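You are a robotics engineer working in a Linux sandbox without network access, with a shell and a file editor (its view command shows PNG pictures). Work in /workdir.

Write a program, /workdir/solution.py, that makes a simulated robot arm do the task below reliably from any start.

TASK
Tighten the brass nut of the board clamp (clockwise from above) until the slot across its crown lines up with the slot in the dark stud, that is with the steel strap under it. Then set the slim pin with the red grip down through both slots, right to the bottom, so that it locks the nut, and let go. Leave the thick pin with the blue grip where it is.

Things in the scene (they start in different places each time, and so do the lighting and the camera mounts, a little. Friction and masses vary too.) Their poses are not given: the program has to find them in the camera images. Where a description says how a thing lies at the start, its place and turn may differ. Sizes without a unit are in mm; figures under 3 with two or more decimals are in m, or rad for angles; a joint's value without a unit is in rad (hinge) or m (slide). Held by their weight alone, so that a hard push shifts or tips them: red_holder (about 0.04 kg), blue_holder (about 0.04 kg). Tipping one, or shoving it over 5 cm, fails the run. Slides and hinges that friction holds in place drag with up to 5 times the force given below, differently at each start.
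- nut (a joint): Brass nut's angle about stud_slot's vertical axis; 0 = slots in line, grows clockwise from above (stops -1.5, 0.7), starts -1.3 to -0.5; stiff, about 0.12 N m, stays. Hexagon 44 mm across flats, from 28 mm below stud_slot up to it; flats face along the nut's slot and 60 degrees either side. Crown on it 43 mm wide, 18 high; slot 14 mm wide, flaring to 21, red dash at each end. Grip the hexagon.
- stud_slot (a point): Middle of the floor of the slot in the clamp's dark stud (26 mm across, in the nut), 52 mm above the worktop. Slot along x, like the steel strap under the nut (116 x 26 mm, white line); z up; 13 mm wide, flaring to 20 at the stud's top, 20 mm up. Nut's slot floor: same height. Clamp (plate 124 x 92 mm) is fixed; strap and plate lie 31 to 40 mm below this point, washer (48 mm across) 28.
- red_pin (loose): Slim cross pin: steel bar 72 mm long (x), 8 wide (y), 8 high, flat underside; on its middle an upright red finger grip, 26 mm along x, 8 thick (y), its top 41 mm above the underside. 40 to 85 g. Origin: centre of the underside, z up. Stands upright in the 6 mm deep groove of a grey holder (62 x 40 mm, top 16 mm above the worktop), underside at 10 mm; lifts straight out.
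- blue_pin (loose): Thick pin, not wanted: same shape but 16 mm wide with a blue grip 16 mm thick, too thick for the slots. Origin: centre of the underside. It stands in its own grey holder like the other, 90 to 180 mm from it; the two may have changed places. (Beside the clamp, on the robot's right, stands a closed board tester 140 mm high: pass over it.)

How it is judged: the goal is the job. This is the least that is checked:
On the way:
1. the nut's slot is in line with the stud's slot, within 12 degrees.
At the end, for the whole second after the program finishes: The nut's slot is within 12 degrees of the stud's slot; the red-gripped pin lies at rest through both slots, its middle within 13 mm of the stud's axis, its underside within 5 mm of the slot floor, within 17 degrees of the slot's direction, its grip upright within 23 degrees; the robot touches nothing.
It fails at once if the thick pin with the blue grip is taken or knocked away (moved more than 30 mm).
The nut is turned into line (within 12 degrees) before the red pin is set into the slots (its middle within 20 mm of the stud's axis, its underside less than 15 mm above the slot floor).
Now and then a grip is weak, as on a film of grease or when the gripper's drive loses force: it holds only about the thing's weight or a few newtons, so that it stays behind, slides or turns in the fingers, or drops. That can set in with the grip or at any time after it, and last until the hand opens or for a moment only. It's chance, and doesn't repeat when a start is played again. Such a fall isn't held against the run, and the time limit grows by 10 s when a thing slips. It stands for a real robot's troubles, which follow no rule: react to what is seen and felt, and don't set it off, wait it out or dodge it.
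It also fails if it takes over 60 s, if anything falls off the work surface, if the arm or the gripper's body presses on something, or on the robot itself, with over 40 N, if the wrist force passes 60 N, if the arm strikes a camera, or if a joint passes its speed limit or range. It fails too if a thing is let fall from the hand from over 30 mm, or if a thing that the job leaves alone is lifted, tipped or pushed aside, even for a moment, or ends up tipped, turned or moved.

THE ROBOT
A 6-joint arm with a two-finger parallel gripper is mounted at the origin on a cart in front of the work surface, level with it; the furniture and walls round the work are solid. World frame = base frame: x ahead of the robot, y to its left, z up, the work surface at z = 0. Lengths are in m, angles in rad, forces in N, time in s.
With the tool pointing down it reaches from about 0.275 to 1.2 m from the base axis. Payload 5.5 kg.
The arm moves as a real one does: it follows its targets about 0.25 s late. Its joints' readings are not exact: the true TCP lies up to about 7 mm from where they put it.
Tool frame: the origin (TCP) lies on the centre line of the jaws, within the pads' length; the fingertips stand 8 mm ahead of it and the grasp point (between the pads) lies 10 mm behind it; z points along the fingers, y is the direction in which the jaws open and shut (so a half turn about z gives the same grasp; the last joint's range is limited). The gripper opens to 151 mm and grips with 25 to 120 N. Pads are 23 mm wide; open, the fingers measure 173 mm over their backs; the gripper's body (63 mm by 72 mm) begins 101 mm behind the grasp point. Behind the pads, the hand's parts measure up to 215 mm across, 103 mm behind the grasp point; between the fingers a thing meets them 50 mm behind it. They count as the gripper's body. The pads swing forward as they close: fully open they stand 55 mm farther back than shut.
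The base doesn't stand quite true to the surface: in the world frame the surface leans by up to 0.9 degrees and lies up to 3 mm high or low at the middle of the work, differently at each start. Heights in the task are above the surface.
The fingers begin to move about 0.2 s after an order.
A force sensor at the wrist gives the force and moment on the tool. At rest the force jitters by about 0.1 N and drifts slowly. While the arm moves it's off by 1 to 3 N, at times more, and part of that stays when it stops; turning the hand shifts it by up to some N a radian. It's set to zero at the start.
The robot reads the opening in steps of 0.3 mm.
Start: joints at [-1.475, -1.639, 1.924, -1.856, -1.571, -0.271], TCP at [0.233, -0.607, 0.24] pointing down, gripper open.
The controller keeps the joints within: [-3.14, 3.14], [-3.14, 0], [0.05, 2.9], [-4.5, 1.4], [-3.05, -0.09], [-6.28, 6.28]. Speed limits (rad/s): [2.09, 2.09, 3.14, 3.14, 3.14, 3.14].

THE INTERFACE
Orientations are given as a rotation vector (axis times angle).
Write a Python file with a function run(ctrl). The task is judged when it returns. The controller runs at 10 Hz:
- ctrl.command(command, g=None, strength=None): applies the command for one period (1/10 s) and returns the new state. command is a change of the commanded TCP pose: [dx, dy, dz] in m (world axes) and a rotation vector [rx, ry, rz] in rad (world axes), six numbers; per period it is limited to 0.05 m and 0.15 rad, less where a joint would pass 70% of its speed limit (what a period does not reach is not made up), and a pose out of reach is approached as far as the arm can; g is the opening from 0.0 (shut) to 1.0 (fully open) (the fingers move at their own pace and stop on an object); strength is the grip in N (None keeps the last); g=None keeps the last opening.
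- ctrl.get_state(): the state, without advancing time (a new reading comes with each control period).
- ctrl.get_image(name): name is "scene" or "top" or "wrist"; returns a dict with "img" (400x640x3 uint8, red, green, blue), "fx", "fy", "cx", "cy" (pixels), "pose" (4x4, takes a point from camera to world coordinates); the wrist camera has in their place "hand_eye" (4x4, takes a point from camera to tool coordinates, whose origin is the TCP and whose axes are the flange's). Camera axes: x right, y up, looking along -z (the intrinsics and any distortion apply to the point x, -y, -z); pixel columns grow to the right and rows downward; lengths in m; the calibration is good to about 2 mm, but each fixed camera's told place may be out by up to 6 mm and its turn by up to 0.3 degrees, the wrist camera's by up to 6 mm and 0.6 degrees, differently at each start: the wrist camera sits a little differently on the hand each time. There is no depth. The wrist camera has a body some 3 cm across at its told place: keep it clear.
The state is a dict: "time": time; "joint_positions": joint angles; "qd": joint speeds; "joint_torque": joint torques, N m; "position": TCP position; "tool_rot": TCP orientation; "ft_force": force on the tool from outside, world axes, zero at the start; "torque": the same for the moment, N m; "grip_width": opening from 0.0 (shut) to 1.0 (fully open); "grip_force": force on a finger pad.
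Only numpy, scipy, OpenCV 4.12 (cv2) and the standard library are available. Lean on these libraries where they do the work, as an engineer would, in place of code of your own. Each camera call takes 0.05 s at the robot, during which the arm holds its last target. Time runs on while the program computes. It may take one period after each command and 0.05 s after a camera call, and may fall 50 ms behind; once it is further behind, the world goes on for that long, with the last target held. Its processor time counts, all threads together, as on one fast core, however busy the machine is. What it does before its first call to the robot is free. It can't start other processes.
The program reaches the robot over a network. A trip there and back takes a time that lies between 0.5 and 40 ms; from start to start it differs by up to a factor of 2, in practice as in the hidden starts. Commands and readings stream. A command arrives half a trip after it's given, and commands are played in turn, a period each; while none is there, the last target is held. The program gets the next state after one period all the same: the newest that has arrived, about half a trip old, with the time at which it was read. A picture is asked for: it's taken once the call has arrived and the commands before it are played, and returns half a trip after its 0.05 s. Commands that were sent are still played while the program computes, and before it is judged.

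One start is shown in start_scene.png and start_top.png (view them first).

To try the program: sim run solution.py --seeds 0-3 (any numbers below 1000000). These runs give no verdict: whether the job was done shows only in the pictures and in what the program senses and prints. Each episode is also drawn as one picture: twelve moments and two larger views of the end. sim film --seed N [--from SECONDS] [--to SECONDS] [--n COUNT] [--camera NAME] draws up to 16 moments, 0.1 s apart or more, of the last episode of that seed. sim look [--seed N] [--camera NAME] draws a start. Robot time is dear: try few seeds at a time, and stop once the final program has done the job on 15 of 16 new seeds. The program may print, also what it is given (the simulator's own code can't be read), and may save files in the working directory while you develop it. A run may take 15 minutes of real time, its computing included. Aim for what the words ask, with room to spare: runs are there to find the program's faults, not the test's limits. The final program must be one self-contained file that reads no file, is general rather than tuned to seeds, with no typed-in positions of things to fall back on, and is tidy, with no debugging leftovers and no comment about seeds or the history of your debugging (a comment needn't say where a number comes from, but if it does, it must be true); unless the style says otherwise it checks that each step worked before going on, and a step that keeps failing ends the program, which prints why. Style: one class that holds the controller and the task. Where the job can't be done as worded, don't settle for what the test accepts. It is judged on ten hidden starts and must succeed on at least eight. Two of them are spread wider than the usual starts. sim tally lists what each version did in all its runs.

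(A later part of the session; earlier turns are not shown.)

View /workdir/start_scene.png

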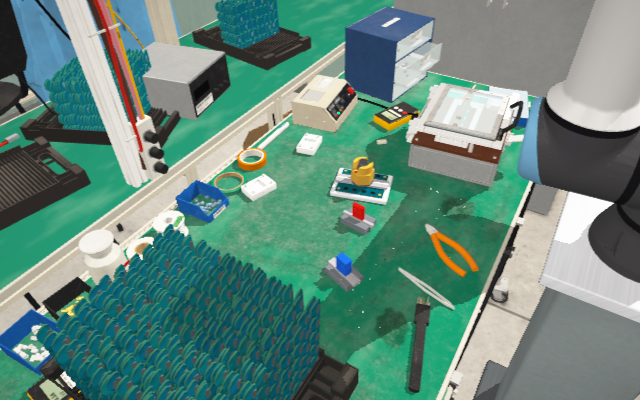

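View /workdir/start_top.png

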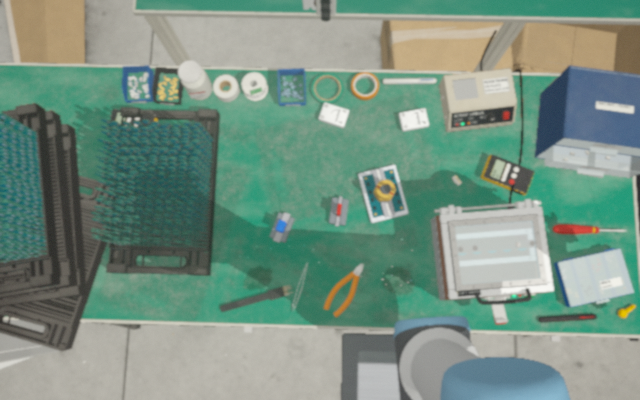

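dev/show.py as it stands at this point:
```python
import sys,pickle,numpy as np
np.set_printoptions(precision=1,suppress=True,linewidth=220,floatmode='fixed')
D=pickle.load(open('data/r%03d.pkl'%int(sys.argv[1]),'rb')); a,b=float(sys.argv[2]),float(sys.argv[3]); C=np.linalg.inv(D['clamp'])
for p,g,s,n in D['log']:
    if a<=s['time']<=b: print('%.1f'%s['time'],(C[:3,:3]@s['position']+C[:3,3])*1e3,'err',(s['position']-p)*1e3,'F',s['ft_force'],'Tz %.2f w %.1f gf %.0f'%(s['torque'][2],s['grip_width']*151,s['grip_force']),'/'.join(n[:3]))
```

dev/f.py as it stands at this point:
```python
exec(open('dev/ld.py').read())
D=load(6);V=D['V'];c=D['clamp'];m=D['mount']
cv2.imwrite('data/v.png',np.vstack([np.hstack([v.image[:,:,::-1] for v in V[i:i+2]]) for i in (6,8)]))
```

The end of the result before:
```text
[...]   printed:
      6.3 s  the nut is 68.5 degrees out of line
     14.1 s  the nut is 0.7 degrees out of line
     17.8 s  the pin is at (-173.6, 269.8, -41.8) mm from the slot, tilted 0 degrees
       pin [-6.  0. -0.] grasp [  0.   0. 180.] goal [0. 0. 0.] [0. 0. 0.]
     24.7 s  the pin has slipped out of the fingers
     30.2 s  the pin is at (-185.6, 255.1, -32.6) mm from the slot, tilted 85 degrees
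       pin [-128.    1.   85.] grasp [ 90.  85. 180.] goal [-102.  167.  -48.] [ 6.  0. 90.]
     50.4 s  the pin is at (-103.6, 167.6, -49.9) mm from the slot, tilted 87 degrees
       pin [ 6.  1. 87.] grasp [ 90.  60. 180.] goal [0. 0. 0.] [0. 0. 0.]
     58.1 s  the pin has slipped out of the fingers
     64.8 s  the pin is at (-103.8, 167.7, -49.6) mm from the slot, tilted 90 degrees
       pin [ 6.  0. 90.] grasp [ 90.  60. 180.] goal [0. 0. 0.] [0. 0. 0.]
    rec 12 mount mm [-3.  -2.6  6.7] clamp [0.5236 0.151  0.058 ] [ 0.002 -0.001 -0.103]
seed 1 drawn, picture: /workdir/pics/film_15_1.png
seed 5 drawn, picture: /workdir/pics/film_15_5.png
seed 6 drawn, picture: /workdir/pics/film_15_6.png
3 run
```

```bash
cd /workdir; python3 dev/show.py 12 30 59 | awk 'NR%3==1'; python3 dev/show.py 12 56.3 58.2;  python3 dev/show.py 11 34 45 | awk 'NR%3==1'; cat > dev/f.py <<'E'
exec(open('dev/ld.py').read())
rows=[]
for n,idx in ((12,(6,8,9,10)),(12,(11,12,13,14)),(11,(7,9,10,11))):
    D=load(n);V=D['V']
    rows.append(np.hstack([cv2.resize(V[i].image[60:260,220:420,::-1],None,fx=2,fy=2,interpolation=cv2.INTER_CUBIC) for i in idx]))
    print([round(grip_mark(V[i],D['mount']),1) for i in idx])
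cv2.imwrite('data/v.png',np.vstack(rows))
E
python3 dev/f.py
```

View /workdir/data/v.png

```text
30.0 [-228.8  267.5   79.7] err [ 0.0 -0.0 -0.0] F [-0.7  0.1  0.7] Tz -0.01 w 39.9 gf 0 step/move/travel
30.5 [-227.9  267.6   79.6] err [-6.6 -0.5  1.2] F [-1.1 -0.5  0.5] Tz -0.00 w 39.9 gf 0 step/move/travel
30.8 [-216.6  269.7   77.5] err [-10.3  -0.7   1.8] F [ 0.4 -0.1 -0.7] Tz -0.01 w 39.9 gf 0 step/move/travel
31.1 [-207.6  271.6   66.2] err [-1.1  0.2 37.7] F [ 0.1 -1.5  0.5] Tz -0.00 w 39.9 gf 0 step/move/travel
31.4 [-206.4  271.6   23.1] err [ 0.2  0.2 18.2] F [-0.8 -0.0 -1.0] Tz -0.01 w 39.9 gf 0 step/move/travel
31.7 [-206.6  271.4    6.9] err [-0.0 -0.0  2.1] F [-0.8  0.1 -0.3] Tz -0.00 w 39.9 gf 0 step/move/travel
32.0 [-206.6  271.4    5.1] err [0.0 0.0 0.2] F [-0.7  0.3 -0.0] Tz -0.01 w 39.9 gf 0 step/move/travel
32.3 [-206.5  271.5    2.1] err [ 0.1  0.1 10.8] F [-1.0 -0.4  1.4] Tz -0.01 w 39.9 gf 0 step/move/feel_down
32.6 [-206.6  271.4  -12.2] err [0.1 0.0 9.9] F [ 0.0  0.8 -0.5] Tz -0.00 w 39.9 gf 0 step/move/feel_down
32.9 [-206.6  271.3  -20.8] err [-0.0 -0.0  1.4] F [-0.1  0.4 -0.2] Tz -0.02 w 39.9 gf 0 step/move/feel_down
33.2 [-206.6  271.3  -22.0] err [-0.0  0.0  0.4] F [-0.4  0.2  0.0] Tz -0.01 w 39.9 gf 0 step/move/feel_down
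33.5 [-206.6  271.3  -22.8] err [0.0 0.0 1.3] F [-0.1  0.2  0.2] Tz 0.00 w 39.9 gf 0 step/move/feel_down
33.8 [-206.6  271.3  -24.4] err [0.0 0.0 1.5] F [-0.2 -0.0  0.8] Tz 0.01 w 39.9 gf 0 step/move/feel_down
34.1 [-206.6  271.3  -26.3] err [ 0.0 -0.0  1.5] F [-0.0  0.1  0.5] Tz -0.01 w 39.9 gf 0 step/move/feel_down
34.4 [-206.4  271.6  -27.8] err [0.3 0.2 1.3] F [-1.6 -0.8  9.5] Tz -0.01 w 39.9 gf 5 step/move/feel_down
34.7 [-206.1  271.8  -27.6] err [ 0.1  0.0 -1.2] F [0.2 0.5 1.5] Tz -0.01 w 39.9 gf 1 step/move/pick
35.0 [-206.1  271.8  -26.3] err [-0.1 -0.0 -0.5] F [-0.5 -0.1  0.4] Tz 0.01 w 39.9 gf 0 step/move/pick
35.3 [-206.0  271.8  -25.8] err [ 0.0 -0.0 -0.1] F [-0.5  0.1 -0.1] Tz -0.01 w 39.9 gf 0 step/give_way/grip
35.6 [-205.8  272.1  -25.5] err [0.3 0.2 0.2] F [-0.9  0.0  3.5] Tz -0.02 w 24.3 gf 25 step/give_way/grip
35.9 [-205.6  272.3  -25.2] err [0.5 0.4 0.4] F [-1.1  0.1  6.9] Tz -0.01 w 22.3 gf 50 step/give_way/grip
36.3 [-206.2  271.7  -19.7] err [ -0.2  -0.1 -23.1] F [-1.0 -0.1 -1.5] Tz -0.01 w 22.3 gf 51 step/move/travel
36.6 [-205.8  272.1   12.3] err [  0.3   0.2 -34.5] F [-1.4 -0.3 -0.9] Tz -0.00 w 22.3 gf 51 step/move/travel
36.9 [-205.5  272.4   52.8] err [  0.5   0.3 -22.9] F [-1.3  0.7 -0.1] Tz -0.00 w 22.3 gf 51 step/move/travel
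37.2 [-204.1  270.1   72.6] err [-5.4  8.7 -3.1] F [-0.5  0.9 -0.4] Tz -0.01 w 22.3 gf 51 step/move/travel
37.5 [-195.1  258.8   75.4] err [-8.3 12.9 -0.4] F [-0.9 -0.3  0.3] Tz -0.02 w 22.3 gf 51 step/move/travel
37.8 [-183.3  244.1   75.7] err [-8.6 13.4 -0.1] F [ 0.1 -0.3 -0.1] Tz -0.01 w 22.3 gf 51 step/move/travel
38.1 [-171.2  229.0   75.7] err [-8.7 13.5 -0.0] F [-0.8  0.3 -0.0] Tz -0.02 w 22.3 gf 51 step/move/travel
38.4 [-159.0  213.8   75.7] err [-8.7 13.5 -0.0] F [ 0.1 -1.3  0.1] Tz -0.02 w 22.3 gf 51 step/move/travel
38.7 [-146.8  198.6   75.7] err [-8.7 13.4 -0.1] F [0.6 0.2 0.9] Tz -0.01 w 22.3 gf 51 step/move/travel
39.0 [-134.6  183.5   75.7] err [-8.7 13.4 -0.1] F [-0.6  0.5 -1.2] Tz -0.03 w 22.3 gf 51 step/move/travel
39.3 [-122.4  168.3   75.7] err [-8.7 13.4 -0.1] F [-0.7  0.0 -1.2] Tz -0.03 w 22.3 gf 51 step/move/travel
39.6 [-110.2  153.2   75.7] err [-7.5 11.7 -0.1] F [-1.2 -1.2 -1.1] Tz -0.04 w 22.3 gf 51 step/move/travel
39.9 [-102.0  143.0   75.8] err [-1.5  2.5 -0.0] F [-0.4 -0.5 -1.1] Tz -0.02 w 22.3 gf 51 step/move/travel
40.2 [-100.4  140.9   75.8] err [-0.2  0.3 -0.1] F [-0.7 -0.4 -0.0] Tz -0.02 w 22.3 gf 51 step/move/travel
40.6 [-100.2  140.7   75.7] err [-0.0  0.0  2.4] F [-0.8 -0.2 -0.0] Tz -0.01 w 22.3 gf 51 step/move/feel_down
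40.9 [-100.1  140.7   68.4] err [ 0.1  0.0 15.4] F [-0.1 -0.1  0.3] Tz -0.02 w 22.3 gf 51 step/move/feel_down
41.2 [-100.1  140.7   48.5] err [ 0.1  0.0 18.4] F [-0.5 -0.9 -1.2] Tz -0.03 w 22.3 gf 51 step/move/feel_down
41.5 [-100.1  140.6   25.9] err [ 0.2  0.0 18.7] F [-0.7 -0.1 -1.9] Tz -0.01 w 22.3 gf 51 step/move/feel_down
41.8 [-100.1  140.6    3.1] err [ 0.2  0.0 18.7] F [-0.1  0.0  1.3] Tz 0.00 w 22.3 gf 51 step/move/feel_down
42.1 [-100.3  140.5  -16.6] err [ 0.0 -0.0  6.7] F [-1.4 -0.8 -0.7] Tz -0.01 w 22.3 gf 51 step/move/feel_down
42.4 [-100.4  140.4  -22.6] err [-0.1 -0.0  0.7] F [-0.5 -0.6 -0.3] Tz -0.03 w 22.3 gf 51 step/move/feel_down
42.7 [-100.4  140.5  -23.3] err [-0.0 -0.0  0.6] F [-0.3 -0.7 -0.5] Tz -0.02 w 22.3 gf 51 step/move/feel_down
43.0 [-100.3  140.5  -24.5] err [-0.0 -0.0  1.5] F [-0.4 -0.6 -0.1] Tz -0.03 w 22.3 gf 51 step/move/feel_down
43.3 [-100.4  140.5  -26.5] err [-0.0 -0.0  1.6] F [-0.5 -0.5 -0.2] Tz -0.02 w 22.3 gf 51 step/move/feel_down
43.6 [-100.4  140.4  -28.5] err [-0.0 -0.0  1.6] F [-0.1 -0.6 -0.4] Tz -0.02 w 22.3 gf 51 step/move/feel_down
43.9 [-100.4  140.5  -30.5] err [-0.0  0.0  1.7] F [-0.3 -0.0 -0.4] Tz -0.01 w 22.3 gf 51 step/move/feel_down
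44.2 [-100.4  140.4  -32.6] err [-0.0 -0.0  1.7] F [-0.0 -0.7 -0.3] Tz -0.01 w 22.3 gf 51 step/move/feel_down
44.5 [-100.4  140.4  -34.7] err [-0.0 -0.0  1.6] F [-0.7 -0.2 -0.7] Tz -0.01 w 22.3 gf 51 step/move/feel_down
44.8 [-100.4  140.4  -36.7] err [-0.0 -0.0  1.7] F [-0.1 -0.4 -0.4] Tz -0.03 w 22.3 gf 51 step/move/feel_down
45.1 [-100.4  140.4  -38.8] err [-0.0 -0.0  1.6] F [-0.1 -0.3 -0.2] Tz -0.02 w 22.3 gf 51 step/move/feel_down
45.4 [-100.4  140.4  -40.8] err [-0.0 -0.0  1.6] F [-0.2 -0.4 -0.5] Tz 0.00 w 22.3 gf 51 step/move/feel_down
45.7 [-99.9 140.6 -42.3] err [ 0.3  0.1 -0.3] F [-8.4 -3.3 22.7] Tz 0.21 w 22.3 gf 55 step/move/feel_down
46.0 [-100.1  140.5  -42.2] err [ 0.1  0.0 -0.2] F [-0.4 -0.0 -0.1] Tz -0.01 w 35.2 gf 0 step/let_go/transfer
46.3 [-100.3  140.4  -39.9] err [ -0.1  -0.0 -17.6] F [-0.3 -1.2 -1.1] Tz -0.01 w 39.9 gf 0 step/move/travel
46.6 [-99.7 140.7  -8.0] err [  0.4   0.1 -44.5] F [-0.8 -0.4 -0.4] Tz -0.00 w 39.9 gf 0 step/move/travel
46.9 [-99.0 141.0  45.0] err [  1.0   0.2 -30.8] F [ 0.9 -1.4 -0.1] Tz -0.03 w 39.9 gf 0 step/move/travel
47.2 [-101.0  142.1   71.8] err [ 5.2 -5.2 -5.0] F [-0.9 -0.8 -0.1] Tz -0.02 w 39.9 gf 0 step/move/travel
47.5 [-108.7  148.8   76.6] err [ 7.1 -7.9 -1.7] F [-0.3  0.8 -0.9] Tz -0.01 w 39.9 gf 0 step/move/travel
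47.8 [-118.3  157.6   78.5] err [ 6.3 -7.1 -1.2] F [-0.2  0.1 -0.3] Tz -0.00 w 39.9 gf 0 step/move/travel
48.1 [-125.0  163.7   79.6] err [ 1.4 -1.5 -0.2] F [-0.2  0.5  0.0] Tz -0.02 w 39.9 gf 0 step/move/travel
48.4 [-126.3  164.9   79.8] err [ 0.2 -0.1 -0.0] F [-1.0  0.2  0.2] Tz -0.03 w 39.9 gf 0 step/move/travel
48.7 [-126.5  165.0   79.8] err [ 0.0 -0.0 -0.0] F [-1.0  0.5  0.3] Tz -0.03 w 39.9 gf 0 step/move/travel
49.0 [-126.5  165.1   79.8] err [0.0 0.0 0.0] F [-0.5  0.5 -0.4] Tz -0.01 w 39.9 gf 0 step/move/travel
49.3 [-126.5  165.1   79.8] err [ 0.0  0.0 -0.0] F [ 0.4 -0.5  0.1] Tz -0.01 w 39.9 gf 0 step/move/travel
49.6 [-126.4  165.1   79.8] err [ 0.0 -0.0  0.0] F [-0.9  0.6 -0.4] Tz -0.02 w 39.9 gf 0 step/move/travel
49.9 [-126.5  165.1   79.8] err [ 0.0 -0.0 -0.0] F [-0.2 -0.4 -0.3] Tz -0.01 w 39.9 gf 0 step/move/travel
50.2 [-126.5  165.1   79.8] err [ 0.0 -0.0 -0.0] F [-0.3  0.2 -0.1] Tz -0.02 w 39.9 gf 0 step/move/travel
50.8 [-126.2  164.9   79.8] err [-1.1  1.5  0.2] F [-0.1  0.1 -0.2] Tz -0.02 w 39.9 gf 0 step/move/travel
51.1 [-123.7  162.4   79.3] err [-2.8  3.8  0.4] F [-0.6  1.1  0.8] Tz -0.02 w 39.9 gf 0 step/move/travel
51.4 [-119.7  158.1   78.7] err [-3.1  4.2  0.4] F [0.2 0.8 0.5] Tz -0.01 w 39.9 gf 0 step/move/travel
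51.7 [-115.5  153.3   77.9] err [-3.4  4.2  0.3] F [ 0.0 -0.4 -0.2] Tz -0.00 w 39.9 gf 0 step/move/travel
52.0 [-111.5  148.4   76.7] err [-3.9  3.9 -0.2] F [-1.1  0.8  0.7] Tz 0.00 w 39.9 gf 0 step/move/travel
52.3 [-107.4  143.7   75.3] err [-4.2  3.9 -1.0] F [-0.9  0.3 -0.6] Tz 0.03 w 39.9 gf 0 step/move/travel
52.6 [-102.8  139.4   74.8] err [-2.7  2.5 -1.0] F [-0.5 -0.8  0.4] Tz -0.02 w 39.9 gf 0 step/move/travel
52.9 [-99.7 137.4  66.8] err [ 0.1  0.2 33.5] F [-1.3  0.1  2.0] Tz -0.00 w 39.9 gf 0 step/move/travel
53.2 [-99.1 137.0  21.8] err [ 0.8 -0.1 31.1] F [ 0.8 -0.3 -2.0] Tz -0.01 w 39.9 gf 0 step/move/travel
53.5 [-99.9 136.9  -5.0] err [ 0.1 -0.0  4.3] F [-0.6 -0.1 -0.2] Tz 0.01 w 39.9 gf 0 step/move/travel
53.8 [-99.9 137.0  -8.9] err [0.0 0.0 0.4] F [-0.7 -0.5  1.0] Tz 0.00 w 39.9 gf 0 step/move/travel
54.1 [-99.9 137.0 -10.0] err [0.1 0.0 6.0] F [-0.9 -0.1  0.7] Tz 0.01 w 39.9 gf 0 step/move/feel_down
54.4 [-99.8 136.9 -21.1] err [ 0.1  0.0 13.0] F [-0.5 -0.7 -0.5] Tz -0.00 w 39.9 gf 0 step/move/feel_down
54.7 [-100.0  136.9  -33.4] err [-0.0 -0.0  2.9] F [-1.0 -0.3 -0.3] Tz 0.00 w 39.9 gf 0 step/move/feel_down
55.0 [-100.0  136.9  -36.0] err [ 0.0 -0.0  0.3] F [-0.5 -0.8  0.1] Tz -0.01 w 39.9 gf 0 step/move/feel_down
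55.3 [-100.0  136.9  -36.5] err [0.0 0.0 1.1] F [-0.3 -0.7  0.1] Tz -0.01 w 39.9 gf 0 step/move/feel_down
55.6 [-100.0  136.9  -38.1] err [0.0 0.0 1.7] F [-0.4 -0.6  0.1] Tz -0.01 w 39.9 gf 0 step/move/feel_down
55.9 [-100.0  136.9  -40.2] err [ 0.0 -0.0  1.7] F [-0.5 -0.5  0.3] Tz -0.01 w 39.9 gf 0 step/move/feel_down
56.2 [-99.7 137.0 -41.8] err [ 0.2  0.1 -0.3] F [-9.2 -5.6 19.5] Tz 1.40 w 39.9 gf 10 step/move/feel_down
56.5 [-99.9 137.0 -41.1] err [-0.2 -0.0 -1.5] F [-1.2 -0.4  1.1] Tz 0.09 w 39.9 gf 0 step/move/pick
56.8 [-99.7 137.0 -39.8] err [ 0.0  0.0 -0.2] F [-0.7 -0.1  0.2] Tz 0.01 w 39.9 gf 0 step/move/pick
57.1 [-99.6 137.0 -39.6] err [ 0.0  0.0 -0.0] F [-0.7 -0.2  0.0] Tz -0.00 w 27.1 gf 0 step/give_way/grip
57.4 [-99.6 137.0 -39.6] err [ 0.1 -0.0  0.0] F [-0.6 -0.1 -0.5] Tz 0.00 w 26.0 gf 2 step/give_way/grip
57.7 [-99.7 137.0 -39.5] err [-0.0  0.0 -4.7] F [-0.5 -0.2 -0.8] Tz -0.01 w 26.0 gf 1 step/move/travel
58.0 [-99.7 137.0 -25.6] err [  0.0  -0.0 -29.3] F [-1.0 -0.8 -1.1] Tz 0.00 w 8.1 gf 0 step/move/travel
58.3 [-99.3 137.0 -18.9] err [ 0.3 -0.0  6.7] F [ 0.1  0.0 -0.7] Tz 0.01 w -0.0 gf 0 step/let_go/transfer
58.6 [-99.6 137.0 -24.8] err [ 0.0 -0.0  0.8] F [-0.5  0.2  0.2] Tz 0.02 w 39.9 gf 0 step/let_go/transfer
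58.9 [-99.7 137.0 -18.6] err [ -0.1  -0.0 -26.8] F [-0.9 -0.4 -1.5] Tz 0.01 w 39.9 gf 0 step/move/travel
56.4 [-99.8 137.0 -41.5] err [-0.0  0.0 -1.2] F [-3.8 -2.0  6.4] Tz 0.54 w 39.9 gf 3 step/move/pick
56.5 [-99.9 137.0 -41.1] err [-0.2 -0.0 -1.5] F [-1.2 -0.4  1.1] Tz 0.09 w 39.9 gf 0 step/move/pick
56.6 [-99.7 137.0 -40.5] err [-0.1 -0.0 -0.9] F [-0.6 -0.1  0.5] Tz 0.00 w 39.9 gf 0 step/move/pick
56.7 [-99.6 137.0 -40.1] err [ 0.0 -0.0 -0.5] F [-0.8 -0.0  0.3] Tz 0.01 w 39.9 gf 0 step/move/pick
56.8 [-99.7 137.0 -39.8] err [ 0.0  0.0 -0.2] F [-0.7 -0.1  0.2] Tz 0.01 w 39.9 gf 0 step/move/pick
56.9 [-99.7 137.0 -39.7] err [-0.0  0.0 -0.1] F [-0.7 -0.0  0.2] Tz 0.01 w 39.9 gf 0 step/give_way/grip
57.0 [-99.7 137.0 -39.7] err [-0.0  0.0 -0.1] F [-0.9 -0.2  0.2] Tz 0.01 w 39.9 gf 0 step/give_way/grip
57.1 [-99.6 137.0 -39.6] err [ 0.0  0.0 -0.0] F [-0.7 -0.2  0.0] Tz -0.00 w 27.1 gf 0 step/give_way/grip
57.2 [-99.4 137.1 -39.4] err [0.3 0.0 0.2] F [-0.7 -0.3  3.9] Tz 0.04 w 24.0 gf 25 step/give_way/grip
57.3 [-99.4 137.1 -39.4] err [0.3 0.1 0.2] F [-0.1  0.1  2.5] Tz -0.09 w 24.0 gf 25 step/give_way/grip
57.4 [-99.6 137.0 -39.6] err [ 0.1 -0.0  0.0] F [-0.6 -0.1 -0.5] Tz 0.00 w 26.0 gf 2 step/give_way/grip
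57.5 [-99.6 137.0 -39.6] err [0.0 0.0 0.0] F [-0.5 -0.2 -0.4] Tz -0.01 w 26.0 gf 1 step/give_way/grip
57.6 [-99.6 137.0 -39.6] err [ 0.0 -0.0  0.0] F [-0.4 -0.1 -0.3] Tz -0.00 w 26.0 gf 1 step/give_way/grip
57.7 [-99.7 137.0 -39.5] err [-0.0  0.0 -4.7] F [-0.5 -0.2 -0.8] Tz -0.01 w 26.0 gf 1 step/move/travel
57.8 [-99.8 137.0 -38.0] err [ -0.1  -0.0 -12.9] F [-0.2 -0.4 -1.2] Tz -0.01 w 26.0 gf 1 step/move/travel
57.9 [-99.8 137.0 -33.7] err [ -0.1  -0.0 -23.0] F [-0.4 -0.1 -1.3] Tz 0.01 w 26.0 gf 1 step/move/travel
58.0 [-99.7 137.0 -25.6] err [  0.0  -0.0 -29.3] F [-1.0 -0.8 -1.1] Tz 0.00 w 8.1 gf 0 step/move/travel
58.1 [-99.2 137.1 -15.5] err [ 0.4  0.0 10.1] F [-0.7 -0.3  2.5] Tz 0.01 w 0.0 gf 0 step/move/travel
34.0 [-43.8 114.5 -42.0] err [-0.0 -0.0 -1.2] F [-2.9  0.5  6.9] Tz -0.52 w 39.9 gf 3 step/move/pick
34.3 [-43.7 114.5 -40.7] err [-0.0  0.0 -0.5] F [-0.2 -0.1  0.4] Tz -0.02 w 39.9 gf 0 step/move/pick
34.6 [-43.7 114.5 -40.2] err [-0.0  0.0 -0.0] F [-0.3  0.1  0.7] Tz -0.02 w 39.9 gf 0 step/give_way/grip
34.9 [-43.5 114.4 -39.9] err [0.2 0.0 0.2] F [-0.6  0.8  4.5] Tz -0.15 w 24.0 gf 25 step/give_way/grip
35.2 [-43.2 114.4 -39.6] err [0.5 0.1 0.3] F [-0.5  1.4  7.6] Tz -0.16 w 21.8 gf 51 step/give_way/grip
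35.6 [-43.9 114.5 -34.1] err [ -0.2  -0.0 -23.0] F [-0.4  0.2 -1.3] Tz -0.03 w 21.8 gf 51 step/move/travel
35.9 [-43.6 114.5  -2.0] err [  0.2   0.1 -34.4] F [-0.7  0.2 -0.1] Tz -0.02 w 21.8 gf 51 step/move/travel
36.2 [-43.5 114.6  39.9] err [  0.4   0.1 -31.0] F [-1.1  0.3 -0.2] Tz -0.03 w 21.8 gf 51 step/move/travel
36.5 [-43.5 114.2  69.2] err [-3.0  3.6 -6.5] F [-0.1  0.3  0.1] Tz -0.06 w 21.8 gf 51 step/move/travel
36.8 [-40.7 106.1  74.5] err [-8.6  8.8 -1.2] F [-0.8  0.6 -1.9] Tz -0.04 w 21.8 gf 51 step/move/travel
37.1 [-35.2  92.2  75.0] err [-9.5  9.5 -0.8] F [-0.3  0.3 -0.5] Tz -0.01 w 20.4 gf 52 step/move/travel
37.4 [-29.0  77.5  75.2] err [-9.6  9.6 -0.6] F [0.5 3.3 0.0] Tz 0.00 w 20.4 gf 52 step/move/travel
37.7 [-22.6  62.6  75.3] err [-9.4  9.7 -0.5] F [-0.6  0.9 -0.2] Tz 0.00 w 20.4 gf 52 step/move/travel
38.0 [-16.2  47.6  75.5] err [-9.1  9.7 -0.4] F [-1.1  0.7 -1.6] Tz 0.01 w 20.4 gf 52 step/move/travel
38.3 [-10.0  32.7  75.6] err [-9.0  9.6 -0.3] F [ 0.6 -0.8 -0.9] Tz 0.01 w 20.4 gf 52 step/move/travel
38.6 [-4.1 18.5 75.7] err [-5.9  6.2 -0.3] F [ 0.5  1.0 -1.0] Tz 0.00 w 20.4 gf 52 step/move/travel
38.9 [-1.4 11.5 75.5] err [-0.9  0.6 -0.5] F [-0.6 -0.2 -1.3] Tz 0.01 w 20.4 gf 52 step/move/travel
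39.2 [-1.7 10.2 73.6] err [-0.7 -0.7 -2.4] F [ 0.4  1.3 -0.1] Tz -0.01 w 20.4 gf 52 step/move/travel
39.5 [-1.9  9.4 72.7] err [-0.6 -1.5 -3.2] F [-0.7  1.7 -0.4] Tz -0.01 w 20.4 gf 52 step/move/travel
39.8 [-2.2  8.6 72.9] err [-0.6 -2.4 -3.1] F [-0.2  1.6 -0.4] Tz -0.03 w 20.4 gf 52 step/move/travel
40.1 [-2.2  9.1 73.9] err [-0.8 -1.9 -2.1] F [-1.4  0.9 -2.6] Tz -0.04 w 20.4 gf 52 step/move/travel
40.4 [-1.1 10.5 75.5] err [-0.2 -0.3 -0.5] F [-0.6  1.2 -0.8] Tz -0.03 w 20.4 gf 52 step/move/travel
40.7 [-0.8 10.6 75.9] err [-0.1 -0.0 -0.1] F [-0.5  1.0 -0.9] Tz -0.04 w 20.4 gf 52 step/move/travel
41.1 [-0.8 10.6 73.4] err [0.0 0.0 9.6] F [ 0.0  1.6 -0.2] Tz -0.03 w 20.4 gf 52 step/move/feel_down
41.4 [-0.7 10.6 60.6] err [-0.0  0.0  8.9] F [ 0.1  1.0 -0.2] Tz -0.03 w 20.4 gf 52 step/move/feel_down
41.7 [-0.8 10.6 52.9] err [-0.1 -0.0  1.2] F [-0.5  1.1 -1.4] Tz -0.04 w 20.4 gf 52 step/move/feel_down
42.0 [-0.8 10.6 51.9] err [-0.0 -0.0  0.3] F [-0.5  0.7 -0.5] Tz -0.03 w 20.4 gf 52 step/move/feel_down
42.3 [-0.8 10.6 51.1] err [-0.0  0.0  1.3] F [-0.4  0.8 -0.3] Tz -0.03 w 20.4 gf 52 step/move/feel_down
42.6 [-0.6 10.5 49.7] err [ 0.2 -0.0  2.0] F [-2.2  2.3  5.5] Tz -0.43 w 20.4 gf 53 step/move/feel_down
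42.9 [-0.4 10.5 49.7] err [0.2 0.0 0.0] F [-1.9  1.7  4.2] Tz -0.29 w 20.4 gf 52 step/let_go/transfer
43.2 [-0.6 10.5 49.7] err [-0.0  0.0 -4.3] F [-0.7  0.8 -0.4] Tz -0.03 w 39.9 gf 0 step/move/travel
43.5 [-0.6 10.5 61.0] err [  0.0   0.0 -15.0] F [-1.1  1.4 -0.7] Tz -0.03 w 39.9 gf 0 step/move/travel
43.8 [-0.2 10.4 72.8] err [ 1.4  1.0 -3.4] F [0.0 1.2 0.5] Tz 0.10 w 39.9 gf 0 step/move/travel
44.1 [-3.2  8.2 66.7] err [ 0.8 -0.8 -9.8] F [-0.6  0.9  0.3] Tz 0.01 w 39.9 gf 0 step/move/travel
44.4 [-5.5  4.6 65.0] err [  1.4  -3.6 -11.8] F [-0.9  0.7  0.1] Tz -0.04 w 39.9 gf 0 step/move/travel
44.7 [-6.3  4.8 66.6] err [  2.0  -2.3 -10.4] F [-1.5  0.6 -1.5] Tz -0.03 w 39.9 gf 0 step/move/travel
45.0 [-7.6  6.6 66.5] err [  1.6   0.3 -10.9] F [-0.5 -0.7 -1.4] Tz 0.01 w 39.9 gf 0 step/move/travel
[np.float64(207.3), np.float64(207.3), np.float64(198.7), np.float64(198.4)]
[np.float64(207.3), np.float64(207.3), np.float64(193.2), np.float64(207.3)]
[np.float64(209.2), np.float64(194.1), np.float64(195.3), np.float64(209.2)]
```

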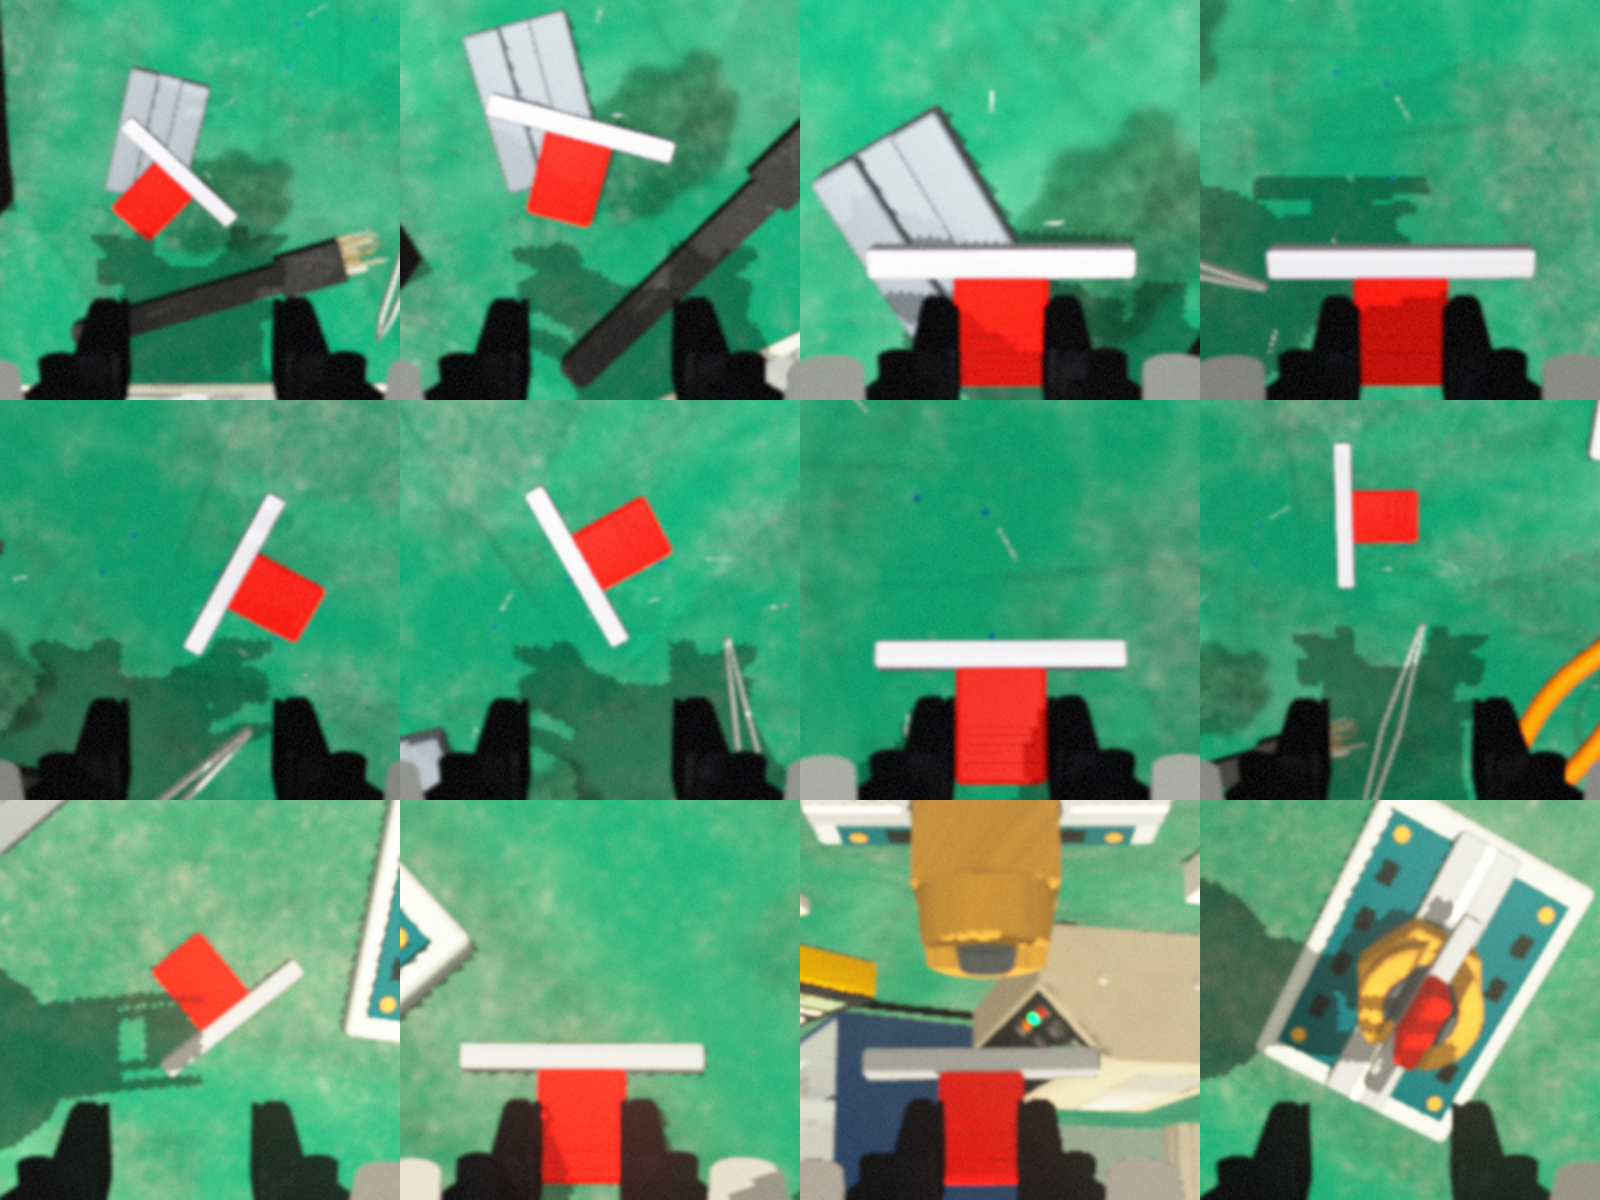

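```bash
cd /workdir; python3 dev/show.py 11 36.6 37.4;python3 dev/show.py 11 42.3 43.2; python3 dev/show.py 10 43.5 47.2 | awk 'NR%2==1'
```

```text
36.7 [-42.1 110.0  73.9] err [-7.6  8.0 -1.8] F [-0.4 -0.2  0.9] Tz -0.06 w 21.8 gf 51 step/move/travel
36.8 [-40.7 106.1  74.5] err [-8.6  8.8 -1.2] F [-0.8  0.6 -1.9] Tz -0.04 w 21.8 gf 51 step/move/travel
36.9 [-38.9 101.7  74.8] err [-9.1  9.2 -0.9] F [-1.1  0.1 -0.6] Tz -0.01 w 21.2 gf 45 step/move/travel
37.0 [-37.1  97.0  74.9] err [-9.4  9.4 -0.8] F [-0.5  0.2  0.3] Tz -0.02 w 20.4 gf 52 step/move/travel
37.1 [-35.2  92.2  75.0] err [-9.5  9.5 -0.8] F [-0.3  0.3 -0.5] Tz -0.01 w 20.4 gf 52 step/move/travel
37.2 [-33.1  87.3  75.1] err [-9.6  9.6 -0.7] F [-0.0  0.7 -0.6] Tz -0.00 w 20.4 gf 52 step/move/travel
37.3 [-31.1  82.4  75.1] err [-9.6  9.6 -0.7] F [ 0.6  0.5 -0.5] Tz -0.00 w 20.4 gf 52 step/move/travel
37.4 [-29.0  77.5  75.2] err [-9.6  9.6 -0.6] F [0.5 3.3 0.0] Tz 0.00 w 20.4 gf 52 step/move/travel
42.4 [-0.8 10.6 50.5] err [-0.0  0.0  1.5] F [-0.2  0.8 -0.5] Tz -0.03 w 20.4 gf 52 step/move/feel_down
42.5 [-0.8 10.6 49.9] err [-0.0 -0.0  1.6] F [-0.6  1.0  0.4] Tz -0.07 w 20.4 gf 52 step/move/feel_down
42.6 [-0.6 10.5 49.7] err [ 0.2 -0.0  2.0] F [-2.2  2.3  5.5] Tz -0.43 w 20.4 gf 53 step/move/feel_down
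42.7 [-0.4 10.4 49.5] err [ 0.2  0.0 -0.2] F [-3.6  3.0  9.5] Tz -0.74 w 20.4 gf 53 step/move/feel_down
42.8 [-0.3 10.4 49.5] err [ 0.3  0.0 -0.1] F [-2.6  2.4  7.0] Tz -0.52 w 20.4 gf 53 step/let_go/transfer
42.9 [-0.4 10.5 49.7] err [0.2 0.0 0.0] F [-1.9  1.7  4.2] Tz -0.29 w 20.4 gf 52 step/let_go/transfer
43.0 [-0.6 10.6 49.4] err [-0.0  0.0 -0.2] F [-0.6  0.9 -0.3] Tz -0.04 w 33.5 gf 0 step/let_go/transfer
43.1 [-0.6 10.5 49.5] err [-0.0  0.0 -0.1] F [-0.6  0.8 -0.3] Tz -0.02 w 39.9 gf 0 step/let_go/transfer
43.2 [-0.6 10.5 49.7] err [-0.0  0.0 -4.3] F [-0.7  0.8 -0.4] Tz -0.03 w 39.9 gf 0 step/move/travel
43.5 [-0.8 10.8 51.5] err [-0.0 -0.0  0.6] F [ 0.1 -0.2 -0.7] Tz 0.01 w 21.8 gf 51 step/move/feel_down
43.7 [-0.8 10.8 50.9] err [-0.0  0.0  1.4] F [ 0.2 -0.3 -1.0] Tz 0.01 w 21.8 gf 51 step/move/feel_down
43.9 [-0.8 10.8 49.7] err [-0.0  0.0  1.6] F [ 0.2 -0.4 -0.5] Tz 0.01 w 21.8 gf 51 step/move/feel_down
44.1 [-0.8 10.8 48.4] err [-0.0  0.0  1.6] F [ 0.3 -0.6 -0.9] Tz 0.03 w 21.8 gf 51 step/move/feel_down
44.3 [-0.8 10.8 47.1] err [-0.1 -0.0  1.6] F [ 0.3 -0.7 -0.3] Tz 0.04 w 21.8 gf 51 step/move/feel_down
44.5 [-0.8 10.8 45.7] err [-0.0  0.0  1.6] F [ 0.2 -0.5 -0.6] Tz 0.02 w 21.8 gf 51 step/move/feel_down
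44.7 [-0.8 10.7 44.3] err [-0.0  0.0  1.6] F [ 0.5 -0.5 -0.8] Tz 0.03 w 21.8 gf 51 step/move/feel_down
44.9 [-0.8 10.7 42.9] err [-0.0 -0.0  1.6] F [ 0.2 -0.0 -0.8] Tz 0.03 w 21.8 gf 51 step/move/feel_down
45.1 [-0.9 10.7 41.6] err [-0.1 -0.0  1.6] F [ 0.3 -0.1 -0.6] Tz 0.02 w 21.8 gf 51 step/move/feel_down
45.3 [-0.9 10.7 40.2] err [-0.1  0.0  1.6] F [ 0.1 -0.0 -0.6] Tz -0.01 w 21.8 gf 51 step/move/feel_down
45.5 [-0.9 10.7 38.8] err [-0.0 -0.0  1.6] F [ 0.0  0.2 -0.6] Tz 0.01 w 21.8 gf 51 step/move/feel_down
45.7 [-0.9 10.7 37.5] err [-0.0  0.0  1.6] F [ 0.4 -0.6 -0.6] Tz 0.02 w 21.8 gf 51 step/move/feel_down
45.9 [-0.9 10.7 36.1] err [-0.1  0.0  1.6] F [ 0.2  0.0 -0.6] Tz 0.01 w 21.8 gf 51 step/move/feel_down
46.1 [-0.9 10.7 34.7] err [-0.0  0.0  1.6] F [-0.1 -0.2 -0.6] Tz 0.01 w 21.8 gf 51 step/move/feel_down
46.3 [-0.9 10.7 33.4] err [-0.0 -0.0  1.6] F [ 0.5 -0.5 -0.5] Tz 0.02 w 21.8 gf 51 step/move/feel_down
46.5 [-0.9 10.7 32.0] err [-0.0  0.0  1.6] F [ 0.1 -0.3 -0.6] Tz 0.02 w 21.8 gf 51 step/move/feel_down
46.7 [-0.8 10.6 30.9] err [ 0.1 -0.0  1.9] F [-1.8  0.6  7.8] Tz -0.67 w 21.8 gf 55 step/move/feel_down
46.9 [-0.7 10.7 30.7] err [ 0.1  0.0 -0.2] F [-3.3  1.1 12.3] Tz -1.28 w 21.8 gf 58 step/let_go/transfer
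47.1 [-0.8 10.7 30.7] err [ 0.0  0.0 -0.1] F [ 0.2 -0.0 -0.0] Tz 0.02 w 34.6 gf 0 step/let_go/transfer
```

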